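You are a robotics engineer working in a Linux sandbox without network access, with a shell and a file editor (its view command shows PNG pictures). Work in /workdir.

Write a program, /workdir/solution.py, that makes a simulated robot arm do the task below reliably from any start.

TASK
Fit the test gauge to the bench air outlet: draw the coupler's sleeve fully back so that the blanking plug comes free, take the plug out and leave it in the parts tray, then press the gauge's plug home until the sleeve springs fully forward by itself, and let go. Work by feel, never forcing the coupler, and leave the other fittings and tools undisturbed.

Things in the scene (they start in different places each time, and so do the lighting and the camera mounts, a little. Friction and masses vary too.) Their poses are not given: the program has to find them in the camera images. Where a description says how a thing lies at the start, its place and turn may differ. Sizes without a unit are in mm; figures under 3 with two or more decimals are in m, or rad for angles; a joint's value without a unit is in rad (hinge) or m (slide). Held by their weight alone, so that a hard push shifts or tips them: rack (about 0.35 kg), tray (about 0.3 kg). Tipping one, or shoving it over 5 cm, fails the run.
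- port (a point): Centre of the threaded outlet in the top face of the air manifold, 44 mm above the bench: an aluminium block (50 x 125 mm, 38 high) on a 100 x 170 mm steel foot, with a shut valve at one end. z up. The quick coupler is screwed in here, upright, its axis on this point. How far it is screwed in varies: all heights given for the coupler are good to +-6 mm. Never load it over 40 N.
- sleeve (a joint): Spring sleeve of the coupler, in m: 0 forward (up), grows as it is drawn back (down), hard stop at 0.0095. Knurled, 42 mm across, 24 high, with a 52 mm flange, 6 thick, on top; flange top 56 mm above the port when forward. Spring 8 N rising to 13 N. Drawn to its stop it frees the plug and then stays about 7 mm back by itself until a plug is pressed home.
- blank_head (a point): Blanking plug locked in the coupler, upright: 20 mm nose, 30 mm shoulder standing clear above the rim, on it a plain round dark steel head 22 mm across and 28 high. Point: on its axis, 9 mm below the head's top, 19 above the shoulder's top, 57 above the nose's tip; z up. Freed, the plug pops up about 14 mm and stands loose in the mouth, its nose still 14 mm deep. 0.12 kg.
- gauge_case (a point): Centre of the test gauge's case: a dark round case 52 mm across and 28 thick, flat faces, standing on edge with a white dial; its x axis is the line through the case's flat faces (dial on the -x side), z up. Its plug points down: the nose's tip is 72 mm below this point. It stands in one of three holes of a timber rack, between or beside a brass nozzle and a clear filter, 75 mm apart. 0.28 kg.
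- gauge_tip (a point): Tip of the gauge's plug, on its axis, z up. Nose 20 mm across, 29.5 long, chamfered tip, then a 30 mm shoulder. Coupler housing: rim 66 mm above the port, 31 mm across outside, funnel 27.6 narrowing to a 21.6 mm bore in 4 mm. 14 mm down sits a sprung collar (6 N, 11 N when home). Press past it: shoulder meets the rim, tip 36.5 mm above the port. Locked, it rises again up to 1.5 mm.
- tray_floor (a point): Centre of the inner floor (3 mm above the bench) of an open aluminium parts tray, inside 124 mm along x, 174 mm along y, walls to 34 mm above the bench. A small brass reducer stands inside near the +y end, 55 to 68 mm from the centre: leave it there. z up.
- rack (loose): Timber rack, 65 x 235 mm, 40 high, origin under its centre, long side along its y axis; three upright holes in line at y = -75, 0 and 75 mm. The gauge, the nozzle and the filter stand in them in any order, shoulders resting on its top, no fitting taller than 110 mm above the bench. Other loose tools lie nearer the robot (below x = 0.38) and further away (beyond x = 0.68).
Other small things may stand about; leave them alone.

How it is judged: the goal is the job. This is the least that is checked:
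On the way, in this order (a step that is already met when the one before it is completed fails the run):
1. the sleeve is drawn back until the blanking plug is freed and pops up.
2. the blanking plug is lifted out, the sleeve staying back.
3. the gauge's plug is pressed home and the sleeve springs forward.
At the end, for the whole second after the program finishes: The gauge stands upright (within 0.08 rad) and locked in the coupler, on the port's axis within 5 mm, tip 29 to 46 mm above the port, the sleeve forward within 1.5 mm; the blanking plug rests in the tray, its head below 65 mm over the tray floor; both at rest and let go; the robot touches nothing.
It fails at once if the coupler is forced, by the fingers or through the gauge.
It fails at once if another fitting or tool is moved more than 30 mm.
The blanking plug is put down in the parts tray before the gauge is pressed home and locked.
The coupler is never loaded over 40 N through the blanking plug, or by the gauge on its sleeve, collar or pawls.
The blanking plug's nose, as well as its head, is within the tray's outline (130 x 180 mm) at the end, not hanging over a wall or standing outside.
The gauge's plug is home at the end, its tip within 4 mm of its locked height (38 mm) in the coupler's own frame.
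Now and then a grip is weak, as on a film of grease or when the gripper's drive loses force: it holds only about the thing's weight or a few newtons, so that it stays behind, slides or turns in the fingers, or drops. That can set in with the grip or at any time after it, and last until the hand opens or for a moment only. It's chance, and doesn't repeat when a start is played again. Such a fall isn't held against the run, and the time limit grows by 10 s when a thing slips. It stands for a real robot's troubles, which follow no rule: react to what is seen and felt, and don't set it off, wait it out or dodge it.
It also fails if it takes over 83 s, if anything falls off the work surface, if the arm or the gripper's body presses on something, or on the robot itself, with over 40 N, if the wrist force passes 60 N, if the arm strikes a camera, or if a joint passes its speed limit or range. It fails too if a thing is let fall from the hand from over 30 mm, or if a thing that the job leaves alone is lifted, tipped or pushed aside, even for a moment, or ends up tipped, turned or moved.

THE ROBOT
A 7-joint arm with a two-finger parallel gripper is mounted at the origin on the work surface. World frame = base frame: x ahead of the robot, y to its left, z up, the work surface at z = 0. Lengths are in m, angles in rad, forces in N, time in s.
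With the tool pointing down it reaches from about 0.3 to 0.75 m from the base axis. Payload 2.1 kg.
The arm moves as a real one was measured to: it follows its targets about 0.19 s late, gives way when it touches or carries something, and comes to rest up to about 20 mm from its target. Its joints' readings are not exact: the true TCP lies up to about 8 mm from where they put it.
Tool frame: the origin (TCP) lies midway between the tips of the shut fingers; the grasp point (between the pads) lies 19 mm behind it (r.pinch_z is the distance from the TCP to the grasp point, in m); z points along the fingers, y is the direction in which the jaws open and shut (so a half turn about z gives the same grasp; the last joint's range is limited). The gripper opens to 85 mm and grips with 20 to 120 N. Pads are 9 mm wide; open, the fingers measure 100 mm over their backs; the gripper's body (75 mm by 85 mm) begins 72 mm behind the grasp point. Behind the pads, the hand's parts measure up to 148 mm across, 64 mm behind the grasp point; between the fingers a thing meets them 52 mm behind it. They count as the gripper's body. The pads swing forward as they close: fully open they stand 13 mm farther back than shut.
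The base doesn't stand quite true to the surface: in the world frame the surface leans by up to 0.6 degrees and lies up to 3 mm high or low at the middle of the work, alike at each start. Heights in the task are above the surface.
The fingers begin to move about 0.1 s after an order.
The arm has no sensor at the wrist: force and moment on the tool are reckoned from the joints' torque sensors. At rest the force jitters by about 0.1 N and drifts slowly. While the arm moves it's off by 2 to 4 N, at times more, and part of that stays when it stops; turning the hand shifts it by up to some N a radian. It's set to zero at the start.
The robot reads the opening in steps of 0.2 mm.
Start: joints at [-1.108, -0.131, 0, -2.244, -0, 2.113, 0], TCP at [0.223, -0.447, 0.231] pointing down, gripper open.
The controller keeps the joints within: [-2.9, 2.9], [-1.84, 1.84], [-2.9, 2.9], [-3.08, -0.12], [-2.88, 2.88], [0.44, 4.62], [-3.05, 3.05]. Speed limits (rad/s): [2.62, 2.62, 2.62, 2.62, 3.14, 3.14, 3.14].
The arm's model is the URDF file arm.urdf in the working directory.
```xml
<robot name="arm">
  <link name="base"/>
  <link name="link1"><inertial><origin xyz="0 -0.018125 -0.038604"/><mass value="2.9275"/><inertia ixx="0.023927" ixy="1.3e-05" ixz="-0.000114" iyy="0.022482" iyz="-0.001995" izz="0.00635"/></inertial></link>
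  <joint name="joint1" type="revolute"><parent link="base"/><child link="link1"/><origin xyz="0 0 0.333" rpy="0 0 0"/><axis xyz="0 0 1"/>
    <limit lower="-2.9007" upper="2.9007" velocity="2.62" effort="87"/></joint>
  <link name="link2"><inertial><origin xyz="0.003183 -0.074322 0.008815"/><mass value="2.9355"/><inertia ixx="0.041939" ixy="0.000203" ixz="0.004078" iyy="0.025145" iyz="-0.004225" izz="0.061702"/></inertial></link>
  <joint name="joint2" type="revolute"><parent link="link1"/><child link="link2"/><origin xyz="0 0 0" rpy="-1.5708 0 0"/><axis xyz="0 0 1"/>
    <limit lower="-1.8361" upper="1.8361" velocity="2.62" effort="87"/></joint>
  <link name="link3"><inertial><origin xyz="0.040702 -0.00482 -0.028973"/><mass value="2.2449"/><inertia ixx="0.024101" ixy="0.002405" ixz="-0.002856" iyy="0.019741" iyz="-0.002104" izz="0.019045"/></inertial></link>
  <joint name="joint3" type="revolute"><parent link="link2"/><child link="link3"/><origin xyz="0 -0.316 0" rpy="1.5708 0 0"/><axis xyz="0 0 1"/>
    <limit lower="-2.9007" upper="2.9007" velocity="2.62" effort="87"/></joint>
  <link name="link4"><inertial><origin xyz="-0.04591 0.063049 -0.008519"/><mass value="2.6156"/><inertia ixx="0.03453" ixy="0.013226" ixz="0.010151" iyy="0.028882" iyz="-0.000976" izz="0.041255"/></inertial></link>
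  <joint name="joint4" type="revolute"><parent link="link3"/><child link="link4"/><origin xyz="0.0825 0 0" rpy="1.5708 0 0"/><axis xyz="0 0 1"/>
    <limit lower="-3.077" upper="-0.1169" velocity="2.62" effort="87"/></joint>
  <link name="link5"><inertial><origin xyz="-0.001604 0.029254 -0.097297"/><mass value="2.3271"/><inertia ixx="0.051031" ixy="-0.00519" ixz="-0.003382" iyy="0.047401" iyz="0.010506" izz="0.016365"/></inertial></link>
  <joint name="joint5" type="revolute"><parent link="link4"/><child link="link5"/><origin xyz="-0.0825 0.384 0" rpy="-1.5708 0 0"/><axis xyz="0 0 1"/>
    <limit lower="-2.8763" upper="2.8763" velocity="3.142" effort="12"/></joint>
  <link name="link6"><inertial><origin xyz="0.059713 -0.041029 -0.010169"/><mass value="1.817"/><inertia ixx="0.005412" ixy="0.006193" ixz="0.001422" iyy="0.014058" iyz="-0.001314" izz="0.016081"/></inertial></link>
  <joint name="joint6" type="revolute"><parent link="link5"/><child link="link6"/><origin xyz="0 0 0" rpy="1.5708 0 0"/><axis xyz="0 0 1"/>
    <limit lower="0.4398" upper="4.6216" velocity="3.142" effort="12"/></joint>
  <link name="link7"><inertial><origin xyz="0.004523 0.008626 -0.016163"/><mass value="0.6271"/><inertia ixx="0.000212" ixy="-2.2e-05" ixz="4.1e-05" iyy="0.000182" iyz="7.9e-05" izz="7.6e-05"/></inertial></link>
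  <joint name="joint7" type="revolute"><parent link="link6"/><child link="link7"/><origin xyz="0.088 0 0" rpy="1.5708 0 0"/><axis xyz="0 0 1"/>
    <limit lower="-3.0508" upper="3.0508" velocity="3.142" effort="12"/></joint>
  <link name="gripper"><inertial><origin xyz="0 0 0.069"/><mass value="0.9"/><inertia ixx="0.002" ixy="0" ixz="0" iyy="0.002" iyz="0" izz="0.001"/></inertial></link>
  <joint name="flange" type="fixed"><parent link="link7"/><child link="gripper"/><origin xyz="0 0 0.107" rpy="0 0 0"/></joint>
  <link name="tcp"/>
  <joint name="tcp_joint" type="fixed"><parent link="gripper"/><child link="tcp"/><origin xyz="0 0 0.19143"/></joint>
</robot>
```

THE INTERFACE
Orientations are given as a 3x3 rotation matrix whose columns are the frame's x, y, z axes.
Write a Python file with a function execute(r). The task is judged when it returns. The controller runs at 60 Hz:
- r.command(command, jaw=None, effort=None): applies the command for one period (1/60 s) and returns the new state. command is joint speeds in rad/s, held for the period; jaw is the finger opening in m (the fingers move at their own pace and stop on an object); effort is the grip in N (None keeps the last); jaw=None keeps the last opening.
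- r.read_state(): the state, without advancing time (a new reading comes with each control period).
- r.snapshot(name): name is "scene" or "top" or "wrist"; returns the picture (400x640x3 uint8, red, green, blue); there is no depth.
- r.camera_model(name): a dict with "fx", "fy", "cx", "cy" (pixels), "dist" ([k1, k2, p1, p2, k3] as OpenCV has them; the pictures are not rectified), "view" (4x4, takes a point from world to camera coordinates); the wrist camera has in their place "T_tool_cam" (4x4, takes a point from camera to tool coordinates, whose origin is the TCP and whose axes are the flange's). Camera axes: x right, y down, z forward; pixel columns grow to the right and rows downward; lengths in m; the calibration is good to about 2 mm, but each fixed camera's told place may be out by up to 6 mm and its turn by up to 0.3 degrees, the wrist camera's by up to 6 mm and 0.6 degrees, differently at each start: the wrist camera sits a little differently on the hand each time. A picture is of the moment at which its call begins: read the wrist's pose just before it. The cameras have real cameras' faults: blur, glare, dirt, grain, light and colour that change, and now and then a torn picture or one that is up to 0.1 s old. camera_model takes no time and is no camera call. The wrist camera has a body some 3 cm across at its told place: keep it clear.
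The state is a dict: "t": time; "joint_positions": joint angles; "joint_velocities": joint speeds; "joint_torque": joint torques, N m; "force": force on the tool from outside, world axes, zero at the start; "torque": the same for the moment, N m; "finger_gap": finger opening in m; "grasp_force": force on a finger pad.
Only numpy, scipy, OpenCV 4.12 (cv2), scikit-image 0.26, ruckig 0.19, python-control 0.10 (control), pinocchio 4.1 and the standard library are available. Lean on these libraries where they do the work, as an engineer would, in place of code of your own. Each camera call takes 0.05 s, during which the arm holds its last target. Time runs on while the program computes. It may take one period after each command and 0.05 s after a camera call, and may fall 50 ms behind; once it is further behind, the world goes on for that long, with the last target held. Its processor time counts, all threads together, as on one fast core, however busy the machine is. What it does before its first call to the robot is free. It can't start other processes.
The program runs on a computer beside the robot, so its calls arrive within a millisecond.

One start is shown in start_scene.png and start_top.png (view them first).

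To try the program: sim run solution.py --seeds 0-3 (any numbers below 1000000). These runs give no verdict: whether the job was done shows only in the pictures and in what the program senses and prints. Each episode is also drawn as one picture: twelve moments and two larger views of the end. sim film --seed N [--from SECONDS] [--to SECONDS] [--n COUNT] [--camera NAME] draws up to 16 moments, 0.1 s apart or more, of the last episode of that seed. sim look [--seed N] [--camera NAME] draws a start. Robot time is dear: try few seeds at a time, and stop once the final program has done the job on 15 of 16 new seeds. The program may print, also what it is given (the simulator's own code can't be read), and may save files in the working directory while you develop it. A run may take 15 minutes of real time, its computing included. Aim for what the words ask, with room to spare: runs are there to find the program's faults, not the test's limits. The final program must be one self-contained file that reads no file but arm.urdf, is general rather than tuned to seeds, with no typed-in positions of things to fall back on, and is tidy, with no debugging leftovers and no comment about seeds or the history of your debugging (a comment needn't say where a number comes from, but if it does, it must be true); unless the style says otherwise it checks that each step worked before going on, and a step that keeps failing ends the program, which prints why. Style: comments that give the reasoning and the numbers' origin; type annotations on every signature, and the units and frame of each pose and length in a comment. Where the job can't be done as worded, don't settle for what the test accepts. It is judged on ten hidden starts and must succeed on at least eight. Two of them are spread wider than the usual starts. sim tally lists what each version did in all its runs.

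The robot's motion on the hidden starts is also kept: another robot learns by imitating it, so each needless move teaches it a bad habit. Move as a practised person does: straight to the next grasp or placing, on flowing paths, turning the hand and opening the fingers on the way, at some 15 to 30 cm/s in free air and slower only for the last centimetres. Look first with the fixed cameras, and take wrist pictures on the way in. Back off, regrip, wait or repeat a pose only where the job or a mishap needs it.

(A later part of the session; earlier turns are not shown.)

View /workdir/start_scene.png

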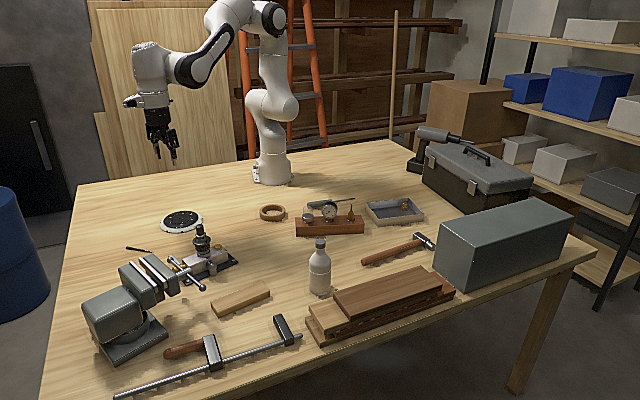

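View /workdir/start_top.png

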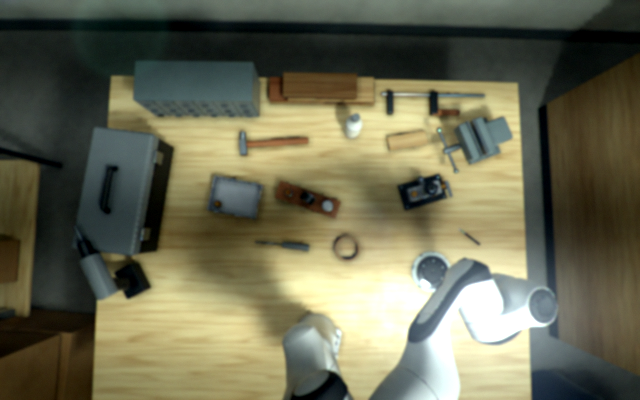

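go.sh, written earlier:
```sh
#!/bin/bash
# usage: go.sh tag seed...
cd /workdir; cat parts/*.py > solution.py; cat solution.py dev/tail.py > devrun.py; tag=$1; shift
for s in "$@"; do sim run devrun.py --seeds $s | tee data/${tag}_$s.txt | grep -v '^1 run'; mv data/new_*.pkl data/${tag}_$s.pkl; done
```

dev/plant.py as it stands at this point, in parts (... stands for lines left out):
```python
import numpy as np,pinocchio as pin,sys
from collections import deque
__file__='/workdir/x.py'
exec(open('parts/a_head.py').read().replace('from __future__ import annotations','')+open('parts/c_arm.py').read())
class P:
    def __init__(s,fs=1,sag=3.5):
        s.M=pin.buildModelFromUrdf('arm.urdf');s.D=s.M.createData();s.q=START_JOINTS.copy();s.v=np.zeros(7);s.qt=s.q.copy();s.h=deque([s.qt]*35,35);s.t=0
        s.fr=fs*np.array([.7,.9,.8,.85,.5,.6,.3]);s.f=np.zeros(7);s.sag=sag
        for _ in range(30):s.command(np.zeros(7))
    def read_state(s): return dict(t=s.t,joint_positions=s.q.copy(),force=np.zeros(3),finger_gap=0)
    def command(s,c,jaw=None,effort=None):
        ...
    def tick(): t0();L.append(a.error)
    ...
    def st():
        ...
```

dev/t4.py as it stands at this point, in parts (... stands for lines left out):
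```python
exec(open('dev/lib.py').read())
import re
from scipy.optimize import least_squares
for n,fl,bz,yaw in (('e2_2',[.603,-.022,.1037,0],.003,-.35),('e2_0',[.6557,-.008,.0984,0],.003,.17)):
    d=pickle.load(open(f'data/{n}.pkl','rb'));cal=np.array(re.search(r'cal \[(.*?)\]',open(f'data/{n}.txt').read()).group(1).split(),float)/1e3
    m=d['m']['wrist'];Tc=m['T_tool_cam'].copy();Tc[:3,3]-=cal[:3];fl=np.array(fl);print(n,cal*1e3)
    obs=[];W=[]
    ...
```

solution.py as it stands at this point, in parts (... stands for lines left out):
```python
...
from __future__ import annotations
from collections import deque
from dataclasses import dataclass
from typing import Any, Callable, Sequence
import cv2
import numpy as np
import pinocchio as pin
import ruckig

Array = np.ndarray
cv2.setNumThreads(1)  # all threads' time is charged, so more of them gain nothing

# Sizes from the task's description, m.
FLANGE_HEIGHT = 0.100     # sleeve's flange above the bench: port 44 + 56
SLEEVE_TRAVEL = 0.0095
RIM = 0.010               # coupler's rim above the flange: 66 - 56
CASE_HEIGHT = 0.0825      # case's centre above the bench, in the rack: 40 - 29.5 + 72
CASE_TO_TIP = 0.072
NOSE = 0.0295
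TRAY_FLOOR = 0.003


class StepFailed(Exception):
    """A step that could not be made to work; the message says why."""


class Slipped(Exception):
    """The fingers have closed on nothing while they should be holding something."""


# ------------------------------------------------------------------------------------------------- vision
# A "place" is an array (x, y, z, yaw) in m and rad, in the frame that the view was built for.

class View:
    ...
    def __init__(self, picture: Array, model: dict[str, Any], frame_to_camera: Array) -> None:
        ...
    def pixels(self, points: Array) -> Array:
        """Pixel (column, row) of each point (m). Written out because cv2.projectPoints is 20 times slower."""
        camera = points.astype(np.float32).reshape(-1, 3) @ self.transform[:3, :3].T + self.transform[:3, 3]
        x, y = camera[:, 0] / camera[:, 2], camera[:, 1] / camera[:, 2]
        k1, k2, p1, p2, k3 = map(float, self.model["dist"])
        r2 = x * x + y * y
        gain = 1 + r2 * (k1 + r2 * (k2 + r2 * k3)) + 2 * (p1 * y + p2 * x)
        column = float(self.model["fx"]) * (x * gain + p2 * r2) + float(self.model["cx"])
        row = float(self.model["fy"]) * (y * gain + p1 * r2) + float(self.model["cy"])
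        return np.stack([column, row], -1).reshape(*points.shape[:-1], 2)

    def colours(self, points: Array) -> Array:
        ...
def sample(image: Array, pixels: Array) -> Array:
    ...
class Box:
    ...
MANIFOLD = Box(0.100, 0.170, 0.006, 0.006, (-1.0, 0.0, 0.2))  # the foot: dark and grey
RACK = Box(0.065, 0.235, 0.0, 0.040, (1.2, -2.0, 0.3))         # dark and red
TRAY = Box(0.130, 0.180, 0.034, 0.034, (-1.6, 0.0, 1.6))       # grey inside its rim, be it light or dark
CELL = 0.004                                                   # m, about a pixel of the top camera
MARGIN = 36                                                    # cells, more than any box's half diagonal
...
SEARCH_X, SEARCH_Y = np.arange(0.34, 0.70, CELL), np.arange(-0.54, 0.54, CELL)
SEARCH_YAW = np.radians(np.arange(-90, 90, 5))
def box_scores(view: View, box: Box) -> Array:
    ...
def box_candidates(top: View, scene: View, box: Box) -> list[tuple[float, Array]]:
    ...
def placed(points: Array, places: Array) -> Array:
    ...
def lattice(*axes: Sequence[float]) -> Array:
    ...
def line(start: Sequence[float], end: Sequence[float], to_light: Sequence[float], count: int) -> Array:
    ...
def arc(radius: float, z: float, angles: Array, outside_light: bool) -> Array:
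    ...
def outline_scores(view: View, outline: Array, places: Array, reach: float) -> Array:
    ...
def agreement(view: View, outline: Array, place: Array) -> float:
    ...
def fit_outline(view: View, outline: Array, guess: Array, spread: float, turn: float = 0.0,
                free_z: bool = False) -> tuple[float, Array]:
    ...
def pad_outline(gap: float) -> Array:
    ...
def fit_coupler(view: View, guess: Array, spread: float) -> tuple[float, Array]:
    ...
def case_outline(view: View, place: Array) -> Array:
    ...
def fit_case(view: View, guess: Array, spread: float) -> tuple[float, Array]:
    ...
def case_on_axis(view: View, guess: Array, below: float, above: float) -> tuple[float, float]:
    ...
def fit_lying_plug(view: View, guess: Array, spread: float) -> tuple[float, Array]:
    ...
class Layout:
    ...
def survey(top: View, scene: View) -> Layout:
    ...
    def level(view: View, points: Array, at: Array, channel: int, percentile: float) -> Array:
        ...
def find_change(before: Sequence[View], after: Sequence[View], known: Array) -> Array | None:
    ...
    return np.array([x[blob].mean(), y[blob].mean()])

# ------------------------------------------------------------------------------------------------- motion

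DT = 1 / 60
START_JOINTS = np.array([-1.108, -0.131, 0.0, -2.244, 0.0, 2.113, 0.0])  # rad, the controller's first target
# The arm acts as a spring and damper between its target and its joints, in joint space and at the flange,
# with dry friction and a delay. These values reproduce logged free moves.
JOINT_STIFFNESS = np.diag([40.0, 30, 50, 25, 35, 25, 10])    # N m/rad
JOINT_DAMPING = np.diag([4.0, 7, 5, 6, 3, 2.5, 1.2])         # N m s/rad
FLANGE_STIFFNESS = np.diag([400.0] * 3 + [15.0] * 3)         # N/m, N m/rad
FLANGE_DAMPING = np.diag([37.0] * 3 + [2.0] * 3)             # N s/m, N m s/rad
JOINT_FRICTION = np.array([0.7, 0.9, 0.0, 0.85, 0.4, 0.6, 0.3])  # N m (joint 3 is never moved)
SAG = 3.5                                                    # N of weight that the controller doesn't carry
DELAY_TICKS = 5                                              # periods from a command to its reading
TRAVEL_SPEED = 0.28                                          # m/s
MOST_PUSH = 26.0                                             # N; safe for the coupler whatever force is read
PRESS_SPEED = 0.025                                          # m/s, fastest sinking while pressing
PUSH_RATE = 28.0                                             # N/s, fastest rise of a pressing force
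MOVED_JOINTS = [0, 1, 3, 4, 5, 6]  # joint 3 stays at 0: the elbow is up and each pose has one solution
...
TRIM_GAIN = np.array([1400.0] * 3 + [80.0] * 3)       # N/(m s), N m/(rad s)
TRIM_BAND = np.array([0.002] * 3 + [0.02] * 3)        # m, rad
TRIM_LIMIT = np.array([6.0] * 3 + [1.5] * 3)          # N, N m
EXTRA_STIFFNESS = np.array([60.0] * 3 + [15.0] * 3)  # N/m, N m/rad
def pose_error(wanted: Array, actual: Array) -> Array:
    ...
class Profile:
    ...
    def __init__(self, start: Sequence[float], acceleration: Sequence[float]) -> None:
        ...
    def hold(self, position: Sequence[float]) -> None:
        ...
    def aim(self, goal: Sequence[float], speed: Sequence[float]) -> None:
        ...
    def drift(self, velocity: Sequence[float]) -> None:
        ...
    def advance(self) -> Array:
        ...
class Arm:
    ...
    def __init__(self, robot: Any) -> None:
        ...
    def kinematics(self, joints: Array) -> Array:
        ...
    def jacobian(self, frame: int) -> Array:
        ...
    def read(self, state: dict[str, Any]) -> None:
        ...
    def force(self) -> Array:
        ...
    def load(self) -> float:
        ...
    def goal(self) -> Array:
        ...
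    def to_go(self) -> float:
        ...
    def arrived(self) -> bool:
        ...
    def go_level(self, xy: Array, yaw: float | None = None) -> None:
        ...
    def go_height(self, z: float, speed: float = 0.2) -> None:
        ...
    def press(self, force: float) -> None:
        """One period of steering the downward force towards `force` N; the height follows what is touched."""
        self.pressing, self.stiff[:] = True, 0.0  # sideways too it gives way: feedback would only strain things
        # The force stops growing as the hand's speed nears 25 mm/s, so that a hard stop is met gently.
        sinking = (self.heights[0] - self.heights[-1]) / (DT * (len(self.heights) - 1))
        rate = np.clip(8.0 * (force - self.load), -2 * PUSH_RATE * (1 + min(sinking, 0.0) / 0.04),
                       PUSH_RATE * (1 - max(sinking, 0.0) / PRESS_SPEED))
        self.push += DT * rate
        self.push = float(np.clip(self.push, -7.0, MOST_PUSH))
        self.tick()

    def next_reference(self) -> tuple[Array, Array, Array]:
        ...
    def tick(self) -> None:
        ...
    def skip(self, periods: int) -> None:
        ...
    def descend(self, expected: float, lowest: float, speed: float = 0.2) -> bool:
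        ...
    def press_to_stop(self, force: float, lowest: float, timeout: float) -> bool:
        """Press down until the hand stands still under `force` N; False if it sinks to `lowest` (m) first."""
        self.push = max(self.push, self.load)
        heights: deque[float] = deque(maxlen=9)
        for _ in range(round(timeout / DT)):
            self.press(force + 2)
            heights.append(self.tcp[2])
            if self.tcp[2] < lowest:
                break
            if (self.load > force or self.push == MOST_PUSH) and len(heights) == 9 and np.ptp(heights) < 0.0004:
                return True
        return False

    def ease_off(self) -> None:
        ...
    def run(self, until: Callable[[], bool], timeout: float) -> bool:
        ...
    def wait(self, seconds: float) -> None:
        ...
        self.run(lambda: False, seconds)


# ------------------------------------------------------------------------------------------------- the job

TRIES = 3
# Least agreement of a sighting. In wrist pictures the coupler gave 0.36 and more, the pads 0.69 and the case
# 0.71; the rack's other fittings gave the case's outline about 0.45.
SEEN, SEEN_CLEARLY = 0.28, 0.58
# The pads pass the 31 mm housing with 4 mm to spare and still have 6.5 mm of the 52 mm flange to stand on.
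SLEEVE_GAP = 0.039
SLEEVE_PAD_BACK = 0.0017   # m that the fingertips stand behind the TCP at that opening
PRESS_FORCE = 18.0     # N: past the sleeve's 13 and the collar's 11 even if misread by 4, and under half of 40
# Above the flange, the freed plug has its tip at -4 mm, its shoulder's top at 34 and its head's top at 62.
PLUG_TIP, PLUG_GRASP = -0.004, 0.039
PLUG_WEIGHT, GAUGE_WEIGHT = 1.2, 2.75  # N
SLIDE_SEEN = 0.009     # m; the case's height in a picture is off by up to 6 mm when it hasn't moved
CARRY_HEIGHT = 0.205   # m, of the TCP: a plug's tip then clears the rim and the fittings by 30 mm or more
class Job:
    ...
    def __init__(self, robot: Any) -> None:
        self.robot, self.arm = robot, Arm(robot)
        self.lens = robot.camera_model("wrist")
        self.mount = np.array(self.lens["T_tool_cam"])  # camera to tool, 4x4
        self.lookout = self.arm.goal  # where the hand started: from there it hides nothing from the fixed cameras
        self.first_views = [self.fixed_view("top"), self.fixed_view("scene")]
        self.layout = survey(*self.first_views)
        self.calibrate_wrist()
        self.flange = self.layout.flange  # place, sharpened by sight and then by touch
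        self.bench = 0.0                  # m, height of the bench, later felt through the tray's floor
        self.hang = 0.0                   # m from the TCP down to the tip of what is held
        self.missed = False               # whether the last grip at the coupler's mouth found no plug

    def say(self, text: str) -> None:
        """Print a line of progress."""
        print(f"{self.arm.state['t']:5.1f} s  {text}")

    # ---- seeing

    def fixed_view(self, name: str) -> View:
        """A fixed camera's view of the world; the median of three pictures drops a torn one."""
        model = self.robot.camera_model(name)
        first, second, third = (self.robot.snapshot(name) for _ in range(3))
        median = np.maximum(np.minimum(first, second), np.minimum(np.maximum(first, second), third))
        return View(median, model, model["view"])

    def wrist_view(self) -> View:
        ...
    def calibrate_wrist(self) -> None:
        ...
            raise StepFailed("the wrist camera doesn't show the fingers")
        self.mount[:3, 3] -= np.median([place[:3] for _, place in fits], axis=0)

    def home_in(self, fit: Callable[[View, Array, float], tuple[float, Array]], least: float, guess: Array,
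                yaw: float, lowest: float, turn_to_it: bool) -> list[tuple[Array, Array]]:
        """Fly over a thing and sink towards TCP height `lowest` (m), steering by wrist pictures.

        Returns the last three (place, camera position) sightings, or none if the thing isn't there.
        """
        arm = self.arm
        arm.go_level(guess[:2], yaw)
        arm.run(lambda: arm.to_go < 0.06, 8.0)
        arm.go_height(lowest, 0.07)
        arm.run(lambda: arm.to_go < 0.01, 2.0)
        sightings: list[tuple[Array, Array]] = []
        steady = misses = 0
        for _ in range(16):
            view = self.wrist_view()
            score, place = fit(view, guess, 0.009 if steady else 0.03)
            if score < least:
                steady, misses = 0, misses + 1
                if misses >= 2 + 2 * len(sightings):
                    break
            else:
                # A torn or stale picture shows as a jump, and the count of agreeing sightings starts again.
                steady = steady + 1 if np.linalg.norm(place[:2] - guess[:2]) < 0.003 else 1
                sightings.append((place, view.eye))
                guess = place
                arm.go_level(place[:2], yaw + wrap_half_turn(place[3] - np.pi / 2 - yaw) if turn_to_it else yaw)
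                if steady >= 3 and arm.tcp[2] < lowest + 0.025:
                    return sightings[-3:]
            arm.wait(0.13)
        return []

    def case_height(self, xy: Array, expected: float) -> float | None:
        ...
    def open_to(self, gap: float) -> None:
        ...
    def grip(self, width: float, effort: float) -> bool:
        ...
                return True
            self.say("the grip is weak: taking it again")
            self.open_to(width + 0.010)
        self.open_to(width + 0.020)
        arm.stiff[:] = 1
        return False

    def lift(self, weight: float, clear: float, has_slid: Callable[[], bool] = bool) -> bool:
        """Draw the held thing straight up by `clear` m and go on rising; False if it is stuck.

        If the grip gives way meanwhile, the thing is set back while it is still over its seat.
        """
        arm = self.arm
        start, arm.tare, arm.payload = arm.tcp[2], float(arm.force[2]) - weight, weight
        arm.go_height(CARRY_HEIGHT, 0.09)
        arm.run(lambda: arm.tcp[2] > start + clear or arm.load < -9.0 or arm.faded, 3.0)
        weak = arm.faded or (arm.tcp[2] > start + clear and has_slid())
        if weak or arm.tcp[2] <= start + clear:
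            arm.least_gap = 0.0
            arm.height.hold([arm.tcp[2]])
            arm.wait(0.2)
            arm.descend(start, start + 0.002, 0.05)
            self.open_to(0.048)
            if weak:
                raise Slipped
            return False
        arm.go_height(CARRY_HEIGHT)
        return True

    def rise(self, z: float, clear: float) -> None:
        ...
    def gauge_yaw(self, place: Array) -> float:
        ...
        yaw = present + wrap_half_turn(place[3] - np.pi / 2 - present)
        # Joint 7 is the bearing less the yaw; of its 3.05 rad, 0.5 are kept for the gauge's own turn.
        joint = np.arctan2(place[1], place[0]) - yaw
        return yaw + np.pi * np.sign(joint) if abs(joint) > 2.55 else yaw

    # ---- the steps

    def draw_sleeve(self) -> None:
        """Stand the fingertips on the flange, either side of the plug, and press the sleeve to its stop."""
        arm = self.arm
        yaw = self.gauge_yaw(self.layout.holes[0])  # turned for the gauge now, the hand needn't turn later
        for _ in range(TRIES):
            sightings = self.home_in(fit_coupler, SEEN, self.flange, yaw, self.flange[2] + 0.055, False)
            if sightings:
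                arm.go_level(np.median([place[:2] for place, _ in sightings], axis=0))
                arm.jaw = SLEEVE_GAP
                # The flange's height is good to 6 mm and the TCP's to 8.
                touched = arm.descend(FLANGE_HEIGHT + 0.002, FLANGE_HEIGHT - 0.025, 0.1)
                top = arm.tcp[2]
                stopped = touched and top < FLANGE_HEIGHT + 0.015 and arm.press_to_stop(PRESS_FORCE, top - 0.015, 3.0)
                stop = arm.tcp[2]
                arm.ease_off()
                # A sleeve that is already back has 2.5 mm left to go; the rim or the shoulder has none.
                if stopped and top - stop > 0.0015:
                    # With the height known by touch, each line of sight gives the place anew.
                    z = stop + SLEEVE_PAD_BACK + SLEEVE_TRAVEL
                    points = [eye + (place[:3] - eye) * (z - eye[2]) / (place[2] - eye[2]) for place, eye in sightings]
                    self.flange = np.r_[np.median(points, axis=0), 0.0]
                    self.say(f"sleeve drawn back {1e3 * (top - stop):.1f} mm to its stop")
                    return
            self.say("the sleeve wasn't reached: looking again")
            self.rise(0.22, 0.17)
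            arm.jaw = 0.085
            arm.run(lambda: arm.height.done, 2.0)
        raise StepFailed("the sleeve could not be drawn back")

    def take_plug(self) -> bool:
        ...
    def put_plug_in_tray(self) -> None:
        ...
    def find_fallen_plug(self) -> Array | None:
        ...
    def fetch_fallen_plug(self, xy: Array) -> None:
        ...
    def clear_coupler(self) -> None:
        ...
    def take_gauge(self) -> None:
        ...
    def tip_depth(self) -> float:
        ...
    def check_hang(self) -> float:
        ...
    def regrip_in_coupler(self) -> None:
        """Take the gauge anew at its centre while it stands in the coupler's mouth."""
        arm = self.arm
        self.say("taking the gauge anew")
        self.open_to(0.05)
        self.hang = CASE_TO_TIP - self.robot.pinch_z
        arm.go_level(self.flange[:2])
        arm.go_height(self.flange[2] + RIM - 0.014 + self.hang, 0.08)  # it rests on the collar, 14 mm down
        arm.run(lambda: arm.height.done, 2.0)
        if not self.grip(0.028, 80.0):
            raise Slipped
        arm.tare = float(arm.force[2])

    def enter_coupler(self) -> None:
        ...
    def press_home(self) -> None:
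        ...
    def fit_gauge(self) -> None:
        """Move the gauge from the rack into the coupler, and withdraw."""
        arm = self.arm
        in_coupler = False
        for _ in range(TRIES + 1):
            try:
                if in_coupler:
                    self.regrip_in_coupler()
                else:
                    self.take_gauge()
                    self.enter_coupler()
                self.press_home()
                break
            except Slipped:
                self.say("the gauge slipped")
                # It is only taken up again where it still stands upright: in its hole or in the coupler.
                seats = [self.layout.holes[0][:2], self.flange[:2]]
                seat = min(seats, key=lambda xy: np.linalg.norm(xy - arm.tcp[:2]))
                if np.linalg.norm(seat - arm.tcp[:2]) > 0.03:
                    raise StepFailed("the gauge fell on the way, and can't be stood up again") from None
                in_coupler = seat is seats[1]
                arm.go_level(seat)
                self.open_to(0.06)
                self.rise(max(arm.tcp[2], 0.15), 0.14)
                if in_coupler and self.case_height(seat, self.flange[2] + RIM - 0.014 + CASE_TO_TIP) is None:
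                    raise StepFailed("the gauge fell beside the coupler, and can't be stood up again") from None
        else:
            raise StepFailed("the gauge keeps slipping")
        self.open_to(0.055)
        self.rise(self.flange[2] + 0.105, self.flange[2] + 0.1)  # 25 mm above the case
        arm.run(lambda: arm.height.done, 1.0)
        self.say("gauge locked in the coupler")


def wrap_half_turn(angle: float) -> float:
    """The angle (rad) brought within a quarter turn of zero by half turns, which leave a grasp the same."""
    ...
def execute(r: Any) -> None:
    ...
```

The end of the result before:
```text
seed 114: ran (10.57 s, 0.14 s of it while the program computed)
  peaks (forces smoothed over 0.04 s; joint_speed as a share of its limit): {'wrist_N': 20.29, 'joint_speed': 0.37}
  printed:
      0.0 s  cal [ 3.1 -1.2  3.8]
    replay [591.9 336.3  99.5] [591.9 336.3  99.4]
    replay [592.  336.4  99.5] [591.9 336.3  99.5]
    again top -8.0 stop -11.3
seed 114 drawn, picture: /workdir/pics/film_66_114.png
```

```bash
cd /workdir; for o in "[('short','arm.go_height(fz-.004,.05);arm.wait(.35)')]*3" "[('short2','arm.go_level(xy);arm.go_height(fz+.002,.08);arm.run(lambda:arm.height.done,1)')]*3" "[('relock+twist','twist(.015,.3)')]*2"; do sed -i '$d' dev/exp5_tail.py; echo "_OPT=$o" >> dev/exp5_tail.py; EXTRA=dev/exp5_tail.py ./go.sh e5 114 | grep -v "cal\|printed\|drawn"; done
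```

```text
seed 114: ran (11.99 s, 0.07 s of it while the program computed)
  peaks (forces smoothed over 0.04 s; joint_speed as a share of its limit): {'wrist_N': 22.1, 'joint_speed': 0.37}
    replay [591.9 336.3  99.5] [591.9 336.3  99.4]
    replay [592.  336.4  99.5] [591.9 336.3  99.5]
    short top -7.5 stop -9.0
    short top -7.5 stop -11.4
seed 114: stopped at 7.12 s: the program stopped with an error, or used up its computing time (7.12 s, 0.2 s of it while the program computed)
  peaks (forces smoothed over 0.04 s; joint_speed as a share of its limit): {'wrist_N': 20.29, 'joint_speed': 0.37}
      File "/workdir/devrun.py", line 1059, in execute
        try: _ex(p)
             ~~~^^^
      File "/workdir/devrun.py", line 1083, in _ex
        exec(f)
        ~~~~^^^
      File "/workdir/devrun.py", line 590, in run
        if until():
           ~~~~~^^
      File "<string>", line 1, in <lambda>
    NameError: name 'arm' is not defined. Did you mean: 'Arm'?
    replay [591.9 336.3  99.5] [591.9 336.3  99.4]
    replay [592.  336.4  99.5] [591.9 336.3  99.5]
seed 114: ran (13.49 s, 0.06 s of it while the program computed)
  peaks (forces smoothed over 0.04 s; joint_speed as a share of its limit): {'wrist_N': 20.28, 'joint_speed': 0.37}
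    replay [591.9 336.3  99.5] [591.9 336.3  99.4]
    replay [592.  336.4  99.5] [591.9 336.3  99.5]
      8.0 s  grip 19.4 50.0 tcp [591.2 339.2 140.7] togo 0.4
    True
    pushed 9.8
    [-0.  0.  0.]
    relock+twist top -1.2 stop -11.2
```

```bash
cd /workdir; python - <<'E'
def rep(s,a,b):
    assert a in s,a
    return s.replace(a,b)
s=open('parts/d_task.py').read()
a=s.index("    def draw_sleeve(");b=s.index('''            self.say("the sleeve wasn't''')
s=s[:a]+'''    def stroke_sleeve(self) -> float | None:
        """Press the flange below the fingers to its stop: the TCP's height there (m), or None if it was missed."""
        arm = self.arm
        for _ in range(2 * TRIES):
            # The flange's height is good to 6 mm and the TCP's to 8.
            touched = arm.descend(self.sleeve_touch or FLANGE_HEIGHT + 0.002, FLANGE_HEIGHT - 0.025, 0.1)
            top = max(arm.tcp[2], self.sleeve_touch or 0.0)
            stopped = touched and top < FLANGE_HEIGHT + 0.015 and arm.press_to_stop(PRESS_FORCE, top - 0.015, 3.0)
            stop = arm.tcp[2]
            arm.ease_off()
            if not stopped or top - stop < 0.003:  # the rim and the plug's shoulder don't give
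                return None
            self.sleeve_touch = top
            self.say(f"sleeve drawn back {1e3 * (top - stop):.1f} mm")
            if top - stop > SLEEVE_TRAVEL - 0.0007:
                return stop
            # The mechanism can snag at about 7.5 mm with the plug half up. More force would near the limit;
            # letting the sleeve go and pressing again frees it.
            arm.go_height(top + 0.001, 0.06)
            arm.run(lambda: arm.height.done, 1.0)
        raise StepFailed("the sleeve keeps snagging short of its stop")

    def draw_sleeve(self) -> None:
        """Stand the fingertips on the flange, either side of the plug, and draw the sleeve fully back."""
        arm = self.arm
        yaw = self.gauge_yaw(self.layout.holes[0])  # turned for the gauge now, the hand needn't turn later
        for _ in range(TRIES):
            sightings = self.home_in(fit_coupler, SEEN, self.flange, yaw, self.flange[2] + 0.055, False)
            if sightings:
                arm.go_level(np.median([place[:2] for place, _ in sightings], axis=0))
                arm.jaw = SLEEVE_GAP
                stop = self.stroke_sleeve()
                if stop is not None:
                    # With the height known by touch, each line of sight gives the place anew.
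                    z = stop + SLEEVE_PAD_BACK + SLEEVE_TRAVEL
                    points = [eye + (place[:3] - eye) * (z - eye[2]) / (place[2] - eye[2]) for place, eye in sightings]
                    self.flange = np.r_[np.median(points, axis=0), 0.0]
                    self.say(f"flange {self.flange*1e3}")  #DEV
                    return
'''+s[b:]
s=rep(s,"        self.missed = False               #","        self.sleeve_touch: float | None = None  # m, TCP height at which the forward sleeve was met\n        self.missed = False               #")
s=rep(s,'''        arm.tare = float(arm.force[2])

    def enter''','''        arm.tare, arm.payload = float(arm.force[2]) - GAUGE_WEIGHT, GAUGE_WEIGHT  # as if it hung in the hand

    def enter''')
a=s.index("        arm.run(lambda: arm.height.done, 1.0)\n        self.case_height");b=s.index('        self.say("gauge locked')
s=s[:a]+'''        arm.run(lambda: arm.height.done, 1.0)
        locked = self.flange[2] + RIM - NOSE + 0.0015 + CASE_TO_TIP
        height = self.case_height(self.flange[:2], locked)
        if height is None or height > locked + SLIDE_SEEN:
            raise StepFailed("the gauge held a tug, but doesn't look seated")
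'''+s[b:]
s=rep(s,"self.flange[2] + RIM - 0.014 +","self.flange[2] + RIM - COLLAR +").replace("  # it rests on the collar, 14 mm down","  # it rests on the collar")
s=rep(s,"gave the case's outline about 0.45.","gave the case's outline mostly under 0.55.")
s=rep(s,"has_slid: Callable[[], bool] = bool)","has_slid: Callable[[], bool] = lambda: False)")
s=rep(s,"    def fixed_view","    def fixed_view")
s=rep(s,'''        Returns the last three''','''        `fit` finds it near a guess, and counts from a score of `least`; the hand has `yaw`, or turns its jaws
        along the thing's x axis. Returns the last three''')
s=rep(s,"sightings, or none if the thing isn't there.","sightings,\n        or none if the thing isn't there.")
open('parts/d_task.py','w').write(s)
s=open('parts/a_head.py').read()
s=rep(s,"NOSE = 0.0295\nTRAY_FLOOR = 0.003","NOSE = 0.0295             # a plug's nose, and so its tip's depth below the rim when home\nCOLLAR = 0.014            # sprung collar below the rim\nTRAY_FLOOR = 0.003        # above the bench")
s=rep(s,"CASE_TO_TIP = 0.072","CASE_TO_TIP = 0.072       # case's centre down to the tip of the gauge's plug").replace("SLEEVE_TRAVEL = 0.0095","SLEEVE_TRAVEL = 0.0095    # forward to its hard stop")
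s=rep(s,'"""The fingers have closed on nothing while they should be holding something."""','"""A grip has missed, given way or lost what it held."""')
open('parts/a_head.py','w').write(s)
s=open('parts/b_vis.py').read()
s=rep(s,"Written out because cv2.projectPoints is 20 times slower.","cv2.projectPoints would also work out Jacobians, too slowly.")
open('parts/b_vis.py','w').write(s)
s=open('parts/c_arm.py').read()
s=rep(s,"These values reproduce logged free moves.","These values were matched roughly to logged free moves.")
s=rep(s,"nears 25 mm/s","nears PRESS_SPEED")
s=rep(s,"self.push = max(self.push, self.load)","self.push = max(self.push, self.load + 2.0)")
open('parts/c_arm.py','w').write(s)
E
cat > dev/fz.py <<'E'
exec(open('dev/lib.py').read())
rng=np.random.default_rng(0);bad=0
for k in range(30000):
    if k%10==0: p=Profile([.5,0,-1.5],[.7,.7,3]);h=Profile([.2],[.8])
    g=np.array(p.plan.target_position)+rng.normal(size=3)*10.**rng.integers(-9,0)*rng.integers(0,2,3);v=rng.uniform(.2,.28);p.aim(g,[v,v,1.3])
    if rng.random()<.5:h.aim([rng.uniform(.1,.2)],[rng.uniform(.03,.25)])
    else:h.drift([-rng.uniform(.025,.2)])
    try:
        for i in range(rng.integers(1,40)):p.advance();h.advance()
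    except Exception as e: bad+=1;E=e;p.hold(g)
print(bad,str(E)[:300] if bad else '')
E
python dev/fz.py; cat parts/*.py | grep -v "#DEV" > solution.py; awk 'length>120' solution.py; sed -n '/^def fit_outline/,/^    def lift/p' solution.py | sed -n '100,560p'
```

```text
2 
[ruckig] error in step 2 in dof: 1 for t sync: 0.000000 input: 
inp.synchronization = Synchronization.Phase
inp.current_position = [0.5014568266986088, -0.03289491616786909, -1.500000116083134]
inp.current_velocity = [-3.222130363176591e-19, 7.876238439564664e-18, 0]
inp.current_acceleration = [-8.
        places.append(free[0])
    tray, rack, manifold = places

    # From above the case is darker in red than timber, brass or the filter; from the side it is a pale disc in
    # a dark band, looked for over shifts that cover the scene camera's error.
    holes = [np.r_[placed([0, y, CASE_HEIGHT], rack)[0, 0], rack[3]] for y in (-0.075, 0.0, 0.075)]
    crown = lattice(np.linspace(-0.012, 0.012, 5), np.linspace(-0.018, 0.018, 7), [0.022])
    dial = [[0.014, 0.013 * np.sin(a), 0.013 * np.cos(a)] for a in np.arange(12) * np.pi / 6]
    band = [[0.0, 0.026 * np.sin(a), 0.026 * np.cos(a)] for a in np.linspace(-1.3, 1.3, 12)]
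    shifts = lattice([0.0], np.linspace(-0.018, 0.018, 13), np.linspace(-0.012, 0.012, 9), [-0.4, 0.0, 0.4])

    def level(view: View, points: Array, at: Array, channel: int, percentile: float) -> Array:
        return np.log(np.percentile(view.colours(placed(points, at))[..., channel], percentile, axis=1) + 12)

    holes.sort(key=lambda hole: level(top, crown, hole, 0, 30)[0]
               - np.max(level(scene, dial, hole + shifts, 2, 30) - level(scene, band, hole + shifts, 0, 70)))

    # The reducer is the only brass (much red, little blue) in the grey tray. The plug goes 20 mm the other way.
    ends = [lattice(np.linspace(-0.045, 0.045, 16), s * np.linspace(0.045, 0.07, 6), [0.015]) for s in (1, -1)]
    brass = [np.percentile(np.log(top.colours(placed(end, tray)) + 4) @ [1, 0, -1], 95) for end in ends]
    spot = placed([0, -0.02 if brass[0] > brass[1] else 0.02, TRAY_FLOOR], tray)[0, 0]
    return Layout(np.r_[manifold[:2], FLANGE_HEIGHT, 0.0], holes, tray, np.r_[spot, tray[3]])


def find_change(before: Sequence[View], after: Sequence[View], known: Array) -> Array | None:
    """World (x, y) in m of a small thing that has appeared on the bench, apart from the `known` points' changes."""
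    x, y = np.meshgrid(np.arange(0.28, 0.76, CELL), SEARCH_Y, indexing="ij")
    ground = np.dstack([x, y, np.full_like(x, 0.012)])  # half the thickness of a fitting on its side
    total = np.zeros(x.shape, np.float32)
    for old, new in zip(before, after):
        change = np.log((new.colours(ground) + 12) / (old.colours(ground) + 12))
        change -= cv2.blur(change, (41, 41))  # the light and the exposure drift, but broadly
        change = np.linalg.norm(cv2.GaussianBlur(change, (0, 0), 1.5), axis=2)
        pixels = new.pixels(ground)
        for pixel in new.pixels(known):
            change[np.linalg.norm(pixels - pixel, axis=2) < 11] = 0
        total += cv2.GaussianBlur(change, (0, 0), 2.0)
    if total.max() < 0.6:  # a fallen fitting gives about 3, the bare bench under 0.1
        return None
    peak = np.unravel_index(total.argmax(), total.shape)
    blob = (total > 0.5 * total.max()) & (np.hypot(x - x[peak], y - y[peak]) < 0.06)
    return np.array([x[blob].mean(), y[blob].mean()])

# ------------------------------------------------------------------------------------------------- motion

DT = 1 / 60
START_JOINTS = np.array([-1.108, -0.131, 0.0, -2.244, 0.0, 2.113, 0.0])  # rad, the controller's first target
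# The arm acts as a spring and damper between its target and its joints, in joint space and at the flange,
# with dry friction and a delay. These values were matched roughly to logged free moves.
JOINT_STIFFNESS = np.diag([40.0, 30, 50, 25, 35, 25, 10])    # N m/rad
JOINT_DAMPING = np.diag([4.0, 7, 5, 6, 3, 2.5, 1.2])         # N m s/rad
FLANGE_STIFFNESS = np.diag([400.0] * 3 + [15.0] * 3)         # N/m, N m/rad
FLANGE_DAMPING = np.diag([37.0] * 3 + [2.0] * 3)             # N s/m, N m s/rad
JOINT_FRICTION = np.array([0.7, 0.9, 0.0, 0.85, 0.4, 0.6, 0.3])  # N m (joint 3 is never moved)
SAG = 3.5                                                    # N of weight that the controller doesn't carry
DELAY_TICKS = 5                                              # periods from a command to its reading
TRAVEL_SPEED = 0.28                                          # m/s
MOST_PUSH = 26.0                                             # N; safe for the coupler whatever force is read
PRESS_SPEED = 0.025                                          # m/s, fastest sinking while pressing
PUSH_RATE = 28.0                                             # N/s, fastest rise of a pressing force
MOVED_JOINTS = [0, 1, 3, 4, 5, 6]  # joint 3 stays at 0: the elbow is up and each pose has one solution
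# Feedback on what that model misses; the delay makes higher gains ring.
TRIM_GAIN = np.array([1400.0] * 3 + [80.0] * 3)       # N/(m s), N m/(rad s)
TRIM_BAND = np.array([0.002] * 3 + [0.02] * 3)        # m, rad
TRIM_LIMIT = np.array([6.0] * 3 + [1.5] * 3)          # N, N m
EXTRA_STIFFNESS = np.array([60.0] * 3 + [15.0] * 3)  # N/m, N m/rad


def pose_error(wanted: Array, actual: Array) -> Array:
    """Shift (m) and rotation vector (rad), in world axes, that take `actual` to `wanted` (both 4x4)."""
    return np.r_[wanted[:3, 3] - actual[:3, 3], pin.log3(wanted[:3, :3] @ actual[:3, :3].T)]


class Profile:
    """A jerk-limited reference for a few coordinates that arrive together; its goal may change under way."""

    def __init__(self, start: Sequence[float], acceleration: Sequence[float]) -> None:
        self.generator = ruckig.Ruckig(len(start), DT)
        self.plan = ruckig.InputParameter(len(start))
        self.next = ruckig.OutputParameter(len(start))
        self.plan.synchronization = ruckig.Synchronization.Phase  # a straight line where that is possible
        self.plan.max_velocity = [1.0] * len(start)
        self.plan.max_acceleration = list(acceleration)
        self.plan.max_jerk = [6 * a for a in acceleration]
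        self.hold(start)

    def hold(self, position: Sequence[float]) -> None:
        """Stand at `position` from now on."""
        self.plan.current_position = self.plan.target_position = list(position)
        self.plan.current_velocity = self.plan.current_acceleration = [0.0] * len(position)
        self.done = True

    def aim(self, goal: Sequence[float], speed: Sequence[float]) -> None:
        """Head for `goal`, each coordinate no faster than its `speed`."""
        self.plan.control_interface = ruckig.ControlInterface.Position
        self.plan.target_position, self.plan.max_velocity = list(goal), list(speed)
        self.plan.target_velocity = [0.0] * len(goal)
        self.done = False

    def drift(self, velocity: Sequence[float]) -> None:
        """Move at `velocity`, with no goal; to be called each period."""
        self.plan.control_interface = ruckig.ControlInterface.Velocity
        self.plan.target_velocity = list(velocity)
        self.done = False

    def advance(self) -> Array:
        """Step one period; rows are position, velocity and acceleration."""
        if not self.done:
            self.done = self.generator.update(self.plan, self.next) == ruckig.Result.Finished
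            self.next.pass_to_input(self.plan)
        return np.array([self.plan.current_position, self.plan.current_velocity, self.plan.current_acceleration])


class Arm:
    """Tracks a smooth TCP reference and applies forces, by inverting the arm's own spring.

    The level motion (x, y, yaw) and the height have separate profiles, so that a lift, a carry and a
    descent can overlap into one curve.
    """

    def __init__(self, robot: Any) -> None:
        self.robot = robot
        self.model = pin.buildModelFromUrdf("arm.urdf")
        self.data = self.model.createData()
        self.tcp_frame, self.flange_frame = self.model.getFrameId("tcp"), self.model.getFrameId("gripper")
        self.read(robot.read_state())
        self.target, self.joints = START_JOINTS.copy(), START_JOINTS.copy()
        start = self.kinematics(START_JOINTS)
        self.level = Profile([*start[:2, 3], np.arctan2(start[1, 0], start[0, 0])], [0.7, 0.7, 3.0])
        self.height = Profile([start[2, 3]], [0.8])
        self.history = deque([start] * DELAY_TICKS, DELAY_TICKS)  # references the arm has yet to reach
        self.trim = np.zeros(6)      # integral term, a world wrench
        self.stiff = np.ones(6)      # 1 where the position error is fed back, 0 where the arm gives way
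        self.pressing = False        # whether the height is left to the contact
        self.tare = 0.0              # N, the vertical force reading that counts as no contact
        self.push = 0.0              # N, downward force asked for
        self.payload = 0.0           # N, weight in the hand
        self.error = np.zeros(6)     # reference minus reading, world (m, rad)
        self.forces = deque([self.state["force"]], 5)
        self.heights = deque([self.tcp[2]] * 4, 4)
        self.least_gap = 0.0         # m; fingers closing past this have lost what they held
        self.faded = False           # whether the present grip has lost force
        self.jaw = 0.085             # m, opening asked for
        self.effort = 50.0           # N, grip asked for

    def kinematics(self, joints: Array) -> Array:
        """The TCP's pose in the world (4x4)."""
        pin.framesForwardKinematics(self.model, self.data, joints)
        return self.data.oMf[self.tcp_frame].homogeneous.copy()

    def jacobian(self, frame: int) -> Array:
        """World-aligned Jacobian of a frame at the reference joints."""
        return pin.computeFrameJacobian(self.model, self.data, self.joints, frame, pin.LOCAL_WORLD_ALIGNED).copy()

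    def read(self, state: dict[str, Any]) -> None:
        """Take in a new state; `pose` is the TCP in the world and `tcp` its position."""
        self.state = state
        self.pose = self.kinematics(np.asarray(state["joint_positions"]))
        self.tcp = self.pose[:3, 3]
        self.gap = float(state["finger_gap"])

    @property
    def force(self) -> Array:
        """Outside force on the tool (N, world), the mean of five periods."""
        return np.mean(self.forces, axis=0)

    @property
    def load(self) -> float:
        """Force (N) with which the hand bears down on something; negative when it pulls."""
        return float(self.force[2]) - self.tare

    @property
    def goal(self) -> Array:
        """Where the level motion is heading: x, y (m, world) and yaw."""
        return np.array(self.level.plan.target_position)

    @property
    def to_go(self) -> float:
        """Level distance (m) from the TCP to its goal."""
        return float(np.linalg.norm(self.goal[:2] - self.tcp[:2]))

    @property
    def arrived(self) -> bool:
        """Whether both profiles have ended and the TCP is within 1.2 mm of them sideways, 2 mm in height."""
        return self.level.done and self.height.done and self.to_go < 0.0012 and abs(self.error[2]) < 0.002

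    def go_level(self, xy: Array, yaw: float | None = None) -> None:
        """Start the TCP towards `xy` (m, world), turning on the way; without a yaw, it keeps its own."""
        way = np.abs(xy - self.tcp[:2]) + 1e-6
        per_axis = TRAVEL_SPEED * way.max() / np.linalg.norm(way)
        bearing = np.arctan2(xy[1], xy[0])  # joint 7 is the bearing less the yaw, and ends at 3.05 rad
        yaw = np.clip(self.goal[2] if yaw is None else yaw, bearing - 2.92, bearing + 2.92)
        self.level.aim([*xy, yaw], [per_axis, per_axis, 1.3])

    def go_height(self, z: float, speed: float = 0.2) -> None:
        """Start the TCP towards height `z` (m, world)."""
        self.pressing, self.push, self.stiff[:] = False, 0.0, 1.0
        self.height.aim([z], [speed])

    def press(self, force: float) -> None:
        """One period of steering the downward force towards `force` N; the height follows what is touched."""
        self.pressing, self.stiff[:] = True, 0.0  # sideways too it gives way: feedback would only strain things
        # The force stops growing as the hand's speed nears PRESS_SPEED, so that a hard stop is met gently.
        sinking = (self.heights[0] - self.heights[-1]) / (DT * (len(self.heights) - 1))
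        rate = np.clip(8.0 * (force - self.load), -2 * PUSH_RATE * (1 + min(sinking, 0.0) / 0.04),
                       PUSH_RATE * (1 - max(sinking, 0.0) / PRESS_SPEED))
        self.push += DT * rate
        self.push = float(np.clip(self.push, -7.0, MOST_PUSH))
        self.tick()

    def next_reference(self) -> tuple[Array, Array, Array]:
        """Advance the profiles: the TCP's world pose (4x4), twist and acceleration."""
        if self.pressing:
            self.height.hold([self.tcp[2]])
        level, height = self.level.advance(), self.height.advance()
        reference = np.eye(4)
        reference[:3, :3] = pin.rpy.rpyToMatrix(np.pi, 0.0, level[0, 2])  # fingers down
        reference[:3, 3] = [*level[0, :2], height[0, 0]]
        twist, rate = (np.r_[level[k, :2], height[k], 0.0, 0.0, level[k, 2]] for k in (1, 2))
        return reference, twist, rate

    def tick(self) -> None:
        """Run one control period."""
        reference, twist, rate = self.next_reference()
        inverse = np.zeros((7, 6))
        for _ in range(2):  # Newton steps from the last period's solution
            jacobian = self.jacobian(self.tcp_frame)
            inverse[MOVED_JOINTS] = np.linalg.inv(jacobian[:, MOVED_JOINTS])
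            self.joints = self.joints + inverse @ pose_error(reference, self.kinematics(self.joints))
        speed, acceleration = inverse @ twist, inverse @ rate

        self.error = pose_error(self.history[0], self.pose)
        self.history.append(reference)
        # The error is clipped so that the integral breaks friction soon without winding up in a transient.
        error = self.stiff * self.error
        self.trim += DT * TRIM_GAIN * np.clip(error, -TRIM_BAND, TRIM_BAND)
        self.trim = np.clip(self.trim, -TRIM_LIMIT, TRIM_LIMIT)
        wrench = self.trim + EXTRA_STIFFNESS * error
        wrench[2] += SAG + self.payload - self.push

        # Each joint's friction is met in the direction in which it should move, correct its error, or press.
        intent = speed + inverse @ (3.0 * error - [0, 0, 0.002 * self.push, 0, 0, 0])
        flange = self.jacobian(self.flange_frame)
        torque = (jacobian.T @ wrench + pin.crba(self.model, self.data, self.joints) @ acceleration
                  + (JOINT_DAMPING + flange.T @ FLANGE_DAMPING @ flange) @ speed
                  + JOINT_FRICTION * np.tanh(intent / 0.006))
        target = self.joints + np.linalg.solve(JOINT_STIFFNESS + flange.T @ FLANGE_STIFFNESS @ flange, torque)
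        command = np.clip((target - self.target) / DT, -2.0, 2.0)  # rad/s, well inside the speed limits
        self.target = self.target + command * DT
        self.read(self.robot.command(command, jaw=self.jaw, effort=self.effort))
        self.forces.append(self.state["force"])
        self.heights.append(self.tcp[2])
        if self.gap < self.least_gap:
            self.least_gap, self.payload, self.push, self.pressing = 0.0, 0.0, 0.0, False
            self.height.hold([self.tcp[2]])
            raise Slipped
        if self.least_gap and self.state["grasp_force"] < 0.6 * self.effort:
            self.faded, self.effort = True, 120.0  # squeeze with all that the gripper has

    def skip(self, periods: int) -> None:
        """Let the reference run on over periods in which no command could be sent."""
        for _ in range(periods):
            self.history.append(self.next_reference()[0])

    def descend(self, expected: float, lowest: float, speed: float = 0.2) -> bool:
        """Lower the TCP until it touches (True) or is at `lowest`, slowing as it nears `expected` (m, world)."""
        self.pressing, self.push, self.stiff[:] = False, 0.0, 1.0
        self.tare = float(self.force[2])
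        readings = deque([self.tare] * 20, 20)
        while self.tcp[2] > lowest and self.error[2] > -0.015:
            above = self.height.plan.current_position[0] - expected
            self.height.drift([-np.clip(2.8 * above, 0.025, speed)])
            self.tick()
            # The reading's offset changes with the motion, so it is zeroed on the way, up to the last 8 mm.
            if above > 0.008:
                readings.append(self.state["force"][2])
                self.tare = float(np.median(readings))
            if self.load > (4.0 if above < 0.02 else 7.0):
                break
        self.height.hold([self.tcp[2]])
        return bool(self.tcp[2] > lowest)

    def press_to_stop(self, force: float, lowest: float, timeout: float) -> bool:
        """Press down until the hand stands still under `force` N; False if it sinks to `lowest` (m) first."""
        self.push = max(self.push, self.load + 2.0)
        heights: deque[float] = deque(maxlen=9)
        for _ in range(round(timeout / DT)):
            self.press(force + 2)
            heights.append(self.tcp[2])
            if self.tcp[2] < lowest:
                break
            if (self.load > force or self.push == MOST_PUSH) and len(heights) == 9 and np.ptp(heights) < 0.0004:
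                return True
        return False

    def ease_off(self) -> None:
        """Take the pressing or pulling force away before moving on, so that the arm doesn't spring."""
        while abs(self.push) > 1.0:
            self.push -= np.clip(self.push, -3 * PUSH_RATE * DT, 3 * PUSH_RATE * DT)
            self.tick()
        self.push, self.pressing = 0.0, False

    def run(self, until: Callable[[], bool], timeout: float) -> bool:
        """Keep moving until the condition holds; False if it didn't within `timeout` s."""
        for _ in range(round(timeout / DT)):
            if until():
                return True
            self.tick()
        return until()

    def wait(self, seconds: float) -> None:
        """Keep tracking the reference for a while."""
        self.run(lambda: False, seconds)


# ------------------------------------------------------------------------------------------------- the job

TRIES = 3
# Least agreement of a sighting. In wrist pictures the coupler gave 0.36 and more, the pads 0.69 and the case
# 0.71; the rack's other fittings gave the case's outline mostly under 0.55.
SEEN, SEEN_CLEARLY = 0.28, 0.58
# The pads pass the 31 mm housing with 4 mm to spare and still have 6.5 mm of the 52 mm flange to stand on.
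SLEEVE_GAP = 0.039
SLEEVE_PAD_BACK = 0.0017   # m that the fingertips stand behind the TCP at that opening
PRESS_FORCE = 18.0     # N: past the sleeve's 13 and the collar's 11 even if misread by 4, and under half of 40
# Above the flange, the freed plug has its tip at -4 mm, its shoulder's top at 34 and its head's top at 62.
PLUG_TIP, PLUG_GRASP = -0.004, 0.039
PLUG_WEIGHT, GAUGE_WEIGHT = 1.2, 2.75  # N
SLIDE_SEEN = 0.009     # m; the case's height in a picture is off by up to 6 mm when it hasn't moved
CARRY_HEIGHT = 0.205   # m, of the TCP: a plug's tip then clears the rim and the fittings by 30 mm or more


class Job:
    """The steps of the task, and what has been learnt about the scene so far (all in the world frame)."""

    def __init__(self, robot: Any) -> None:
        self.robot, self.arm = robot, Arm(robot)
        self.lens = robot.camera_model("wrist")
        self.mount = np.array(self.lens["T_tool_cam"])  # camera to tool, 4x4
        self.lookout = self.arm.goal  # where the hand started: from there it hides nothing from the fixed cameras
        self.first_views = [self.fixed_view("top"), self.fixed_view("scene")]
        self.layout = survey(*self.first_views)
        self.calibrate_wrist()
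        self.flange = self.layout.flange  # place, sharpened by sight and then by touch
        self.bench = 0.0                  # m, height of the bench, later felt through the tray's floor
        self.hang = 0.0                   # m from the TCP down to the tip of what is held
        self.sleeve_touch: float | None = None  # m, TCP height at which the forward sleeve was met
        self.missed = False               # whether the last grip at the coupler's mouth found no plug

    def say(self, text: str) -> None:
        """Print a line of progress."""
        print(f"{self.arm.state['t']:5.1f} s  {text}")

    # ---- seeing

    def fixed_view(self, name: str) -> View:
        """A fixed camera's view of the world; the median of three pictures drops a torn one."""
        model = self.robot.camera_model(name)
        first, second, third = (self.robot.snapshot(name) for _ in range(3))
        median = np.maximum(np.minimum(first, second), np.minimum(np.maximum(first, second), third))
        return View(median, model, model["view"])

    def wrist_view(self) -> View:
        """The wrist camera's view of the world, taken without stopping."""
        self.arm.read(self.robot.read_state())
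        picture = self.robot.snapshot("wrist")
        self.arm.skip(3)  # a picture takes three periods
        return View(picture, self.lens, np.linalg.inv(self.arm.pose @ self.mount))

    def calibrate_wrist(self) -> None:
        """Shift the camera's told place so that the pads appear where they are: it may be 6 mm out."""
        fits = [fit_outline(View(self.robot.snapshot("wrist"), self.lens, np.linalg.inv(self.mount)),
                            pad_outline(self.arm.gap), np.zeros(4), 0.01, free_z=True) for _ in range(3)]
        if max(score for score, _ in fits) < SEEN:
            raise StepFailed("the wrist camera doesn't show the fingers")
        self.mount[:3, 3] -= np.median([place[:3] for _, place in fits], axis=0)

    def home_in(self, fit: Callable[[View, Array, float], tuple[float, Array]], least: float, guess: Array,
                yaw: float, lowest: float, turn_to_it: bool) -> list[tuple[Array, Array]]:
        """Fly over a thing and sink towards TCP height `lowest` (m), steering by wrist pictures.

        `fit` finds it near a guess, and counts from a score of `least`; the hand has `yaw`, or turns its jaws
        along the thing's x axis. Returns the last three (place, camera position) sightings,
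        or none if the thing isn't there.
        """
        arm = self.arm
        arm.go_level(guess[:2], yaw)
        arm.run(lambda: arm.to_go < 0.06, 8.0)
        arm.go_height(lowest, 0.07)
        arm.run(lambda: arm.to_go < 0.01, 2.0)
        sightings: list[tuple[Array, Array]] = []
        steady = misses = 0
        for _ in range(16):
            view = self.wrist_view()
            score, place = fit(view, guess, 0.009 if steady else 0.03)
            if score < least:
                steady, misses = 0, misses + 1
                if misses >= 2 + 2 * len(sightings):
                    break
            else:
                # A torn or stale picture shows as a jump, and the count of agreeing sightings starts again.
                steady = steady + 1 if np.linalg.norm(place[:2] - guess[:2]) < 0.003 else 1
                sightings.append((place, view.eye))
                guess = place
                arm.go_level(place[:2], yaw + wrap_half_turn(place[3] - np.pi / 2 - yaw) if turn_to_it else yaw)
                if steady >= 3 and arm.tcp[2] < lowest + 0.025:
                    return sightings[-3:]
            arm.wait(0.13)
        return []

    def case_height(self, xy: Array, expected: float) -> float | None:
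        """Height (m) of the case's centre, which is over `xy` and square to the jaws; None if not seen."""
        guess = np.r_[xy, expected, self.arm.goal[2] + np.pi / 2]
        for _ in range(TRIES):
            score, height = case_on_axis(self.wrist_view(), guess, 0.045, 0.03)
            if score > 0.4:
                return height
            self.arm.wait(0.1)
        return None

    # ---- handling

    def open_to(self, gap: float) -> None:
        """Let go, and wait until the pads are clear."""
        arm = self.arm
        clear = min(arm.gap + 0.008, gap - 0.002)
        arm.least_gap, arm.payload, arm.jaw = 0.0, 0.0, gap
        arm.run(lambda: arm.gap > clear, 1.0)

    def grip(self, width: float, effort: float) -> bool:
        """Close gently on something `width` m across; True if that is what the fingers then hold."""
        arm = self.arm
        arm.jaw, arm.effort = width + 0.010, effort
        arm.run(lambda: arm.arrived, 1.5)
        arm.stiff[:] = 0  # the thing may centre the hand, rather than the hand drag the thing
        for _ in range(TRIES):
            while arm.jaw > width - 0.016:
                arm.jaw -= 0.08 * DT
                arm.tick()
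            arm.jaw = 0.0
            arm.run(lambda: arm.state["grasp_force"] > 0.8 * effort, 0.3)
            if abs(arm.gap + 0.002 - width) > 0.004:  # squeezed pads read about 2 mm less
                break
            if arm.state["grasp_force"] > 0.6 * effort:
                arm.least_gap, arm.faded = width - 0.010, False
                return True
            self.say("the grip is weak: taking it again")
            self.open_to(width + 0.010)
        self.open_to(width + 0.020)
        arm.stiff[:] = 1
        return False

    def lift(self, weight: float, clear: float, has_slid: Callable[[], bool] = lambda: False) -> bool:
nanobind: leaked 9 instances!
 - leaked instance 0x55bb82f3a638 of type "ruckig.InputParameter"
 - leaked instance 0x55bb82f3a958 of type "ruckig.Ruckig"
 - leaked instance 0x55bb82f380f8 of type "ruckig.InputParameter"
 - leaked instance 0x55bb827883c8 of type "ruckig.InputParameter"
 - leaked instance 0x55bb8278b9e8 of type "ruckig.Ruckig"
 - leaked instance 0x7f97e9fd5048 of type "ruckig.OutputParameter"
 - leaked instance 0x7f97e9fd5248 of type "ruckig.OutputParameter"
 - leaked instance 0x7f97e9fd5448 of type "ruckig.OutputParameter"
 - leaked instance 0x55bb82788808 of type "ruckig.Ruckig"
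nanobind: leaked 3 types!
 - leaked type "ruckig.OutputParameter"
 - leaked type "ruckig.InputParameter"
 - leaked type "ruckig.Ruckig"
nanobind: leaked 92 functions!
 - leaked function ""
 - leaked function ""
 - leaked function ""
 - leaked function ""
 - leaked function ""
 - leaked function ""
 - leaked function ""
 - leaked function ""
 - leaked function "pass_to_input"
 - leaked function ""
 - ... skipped remainder
nanobind: this is likely caused by a reference counting issue in the binding code.
See https://nanobind.readthedocs.io/en/latest/refleaks.html
```

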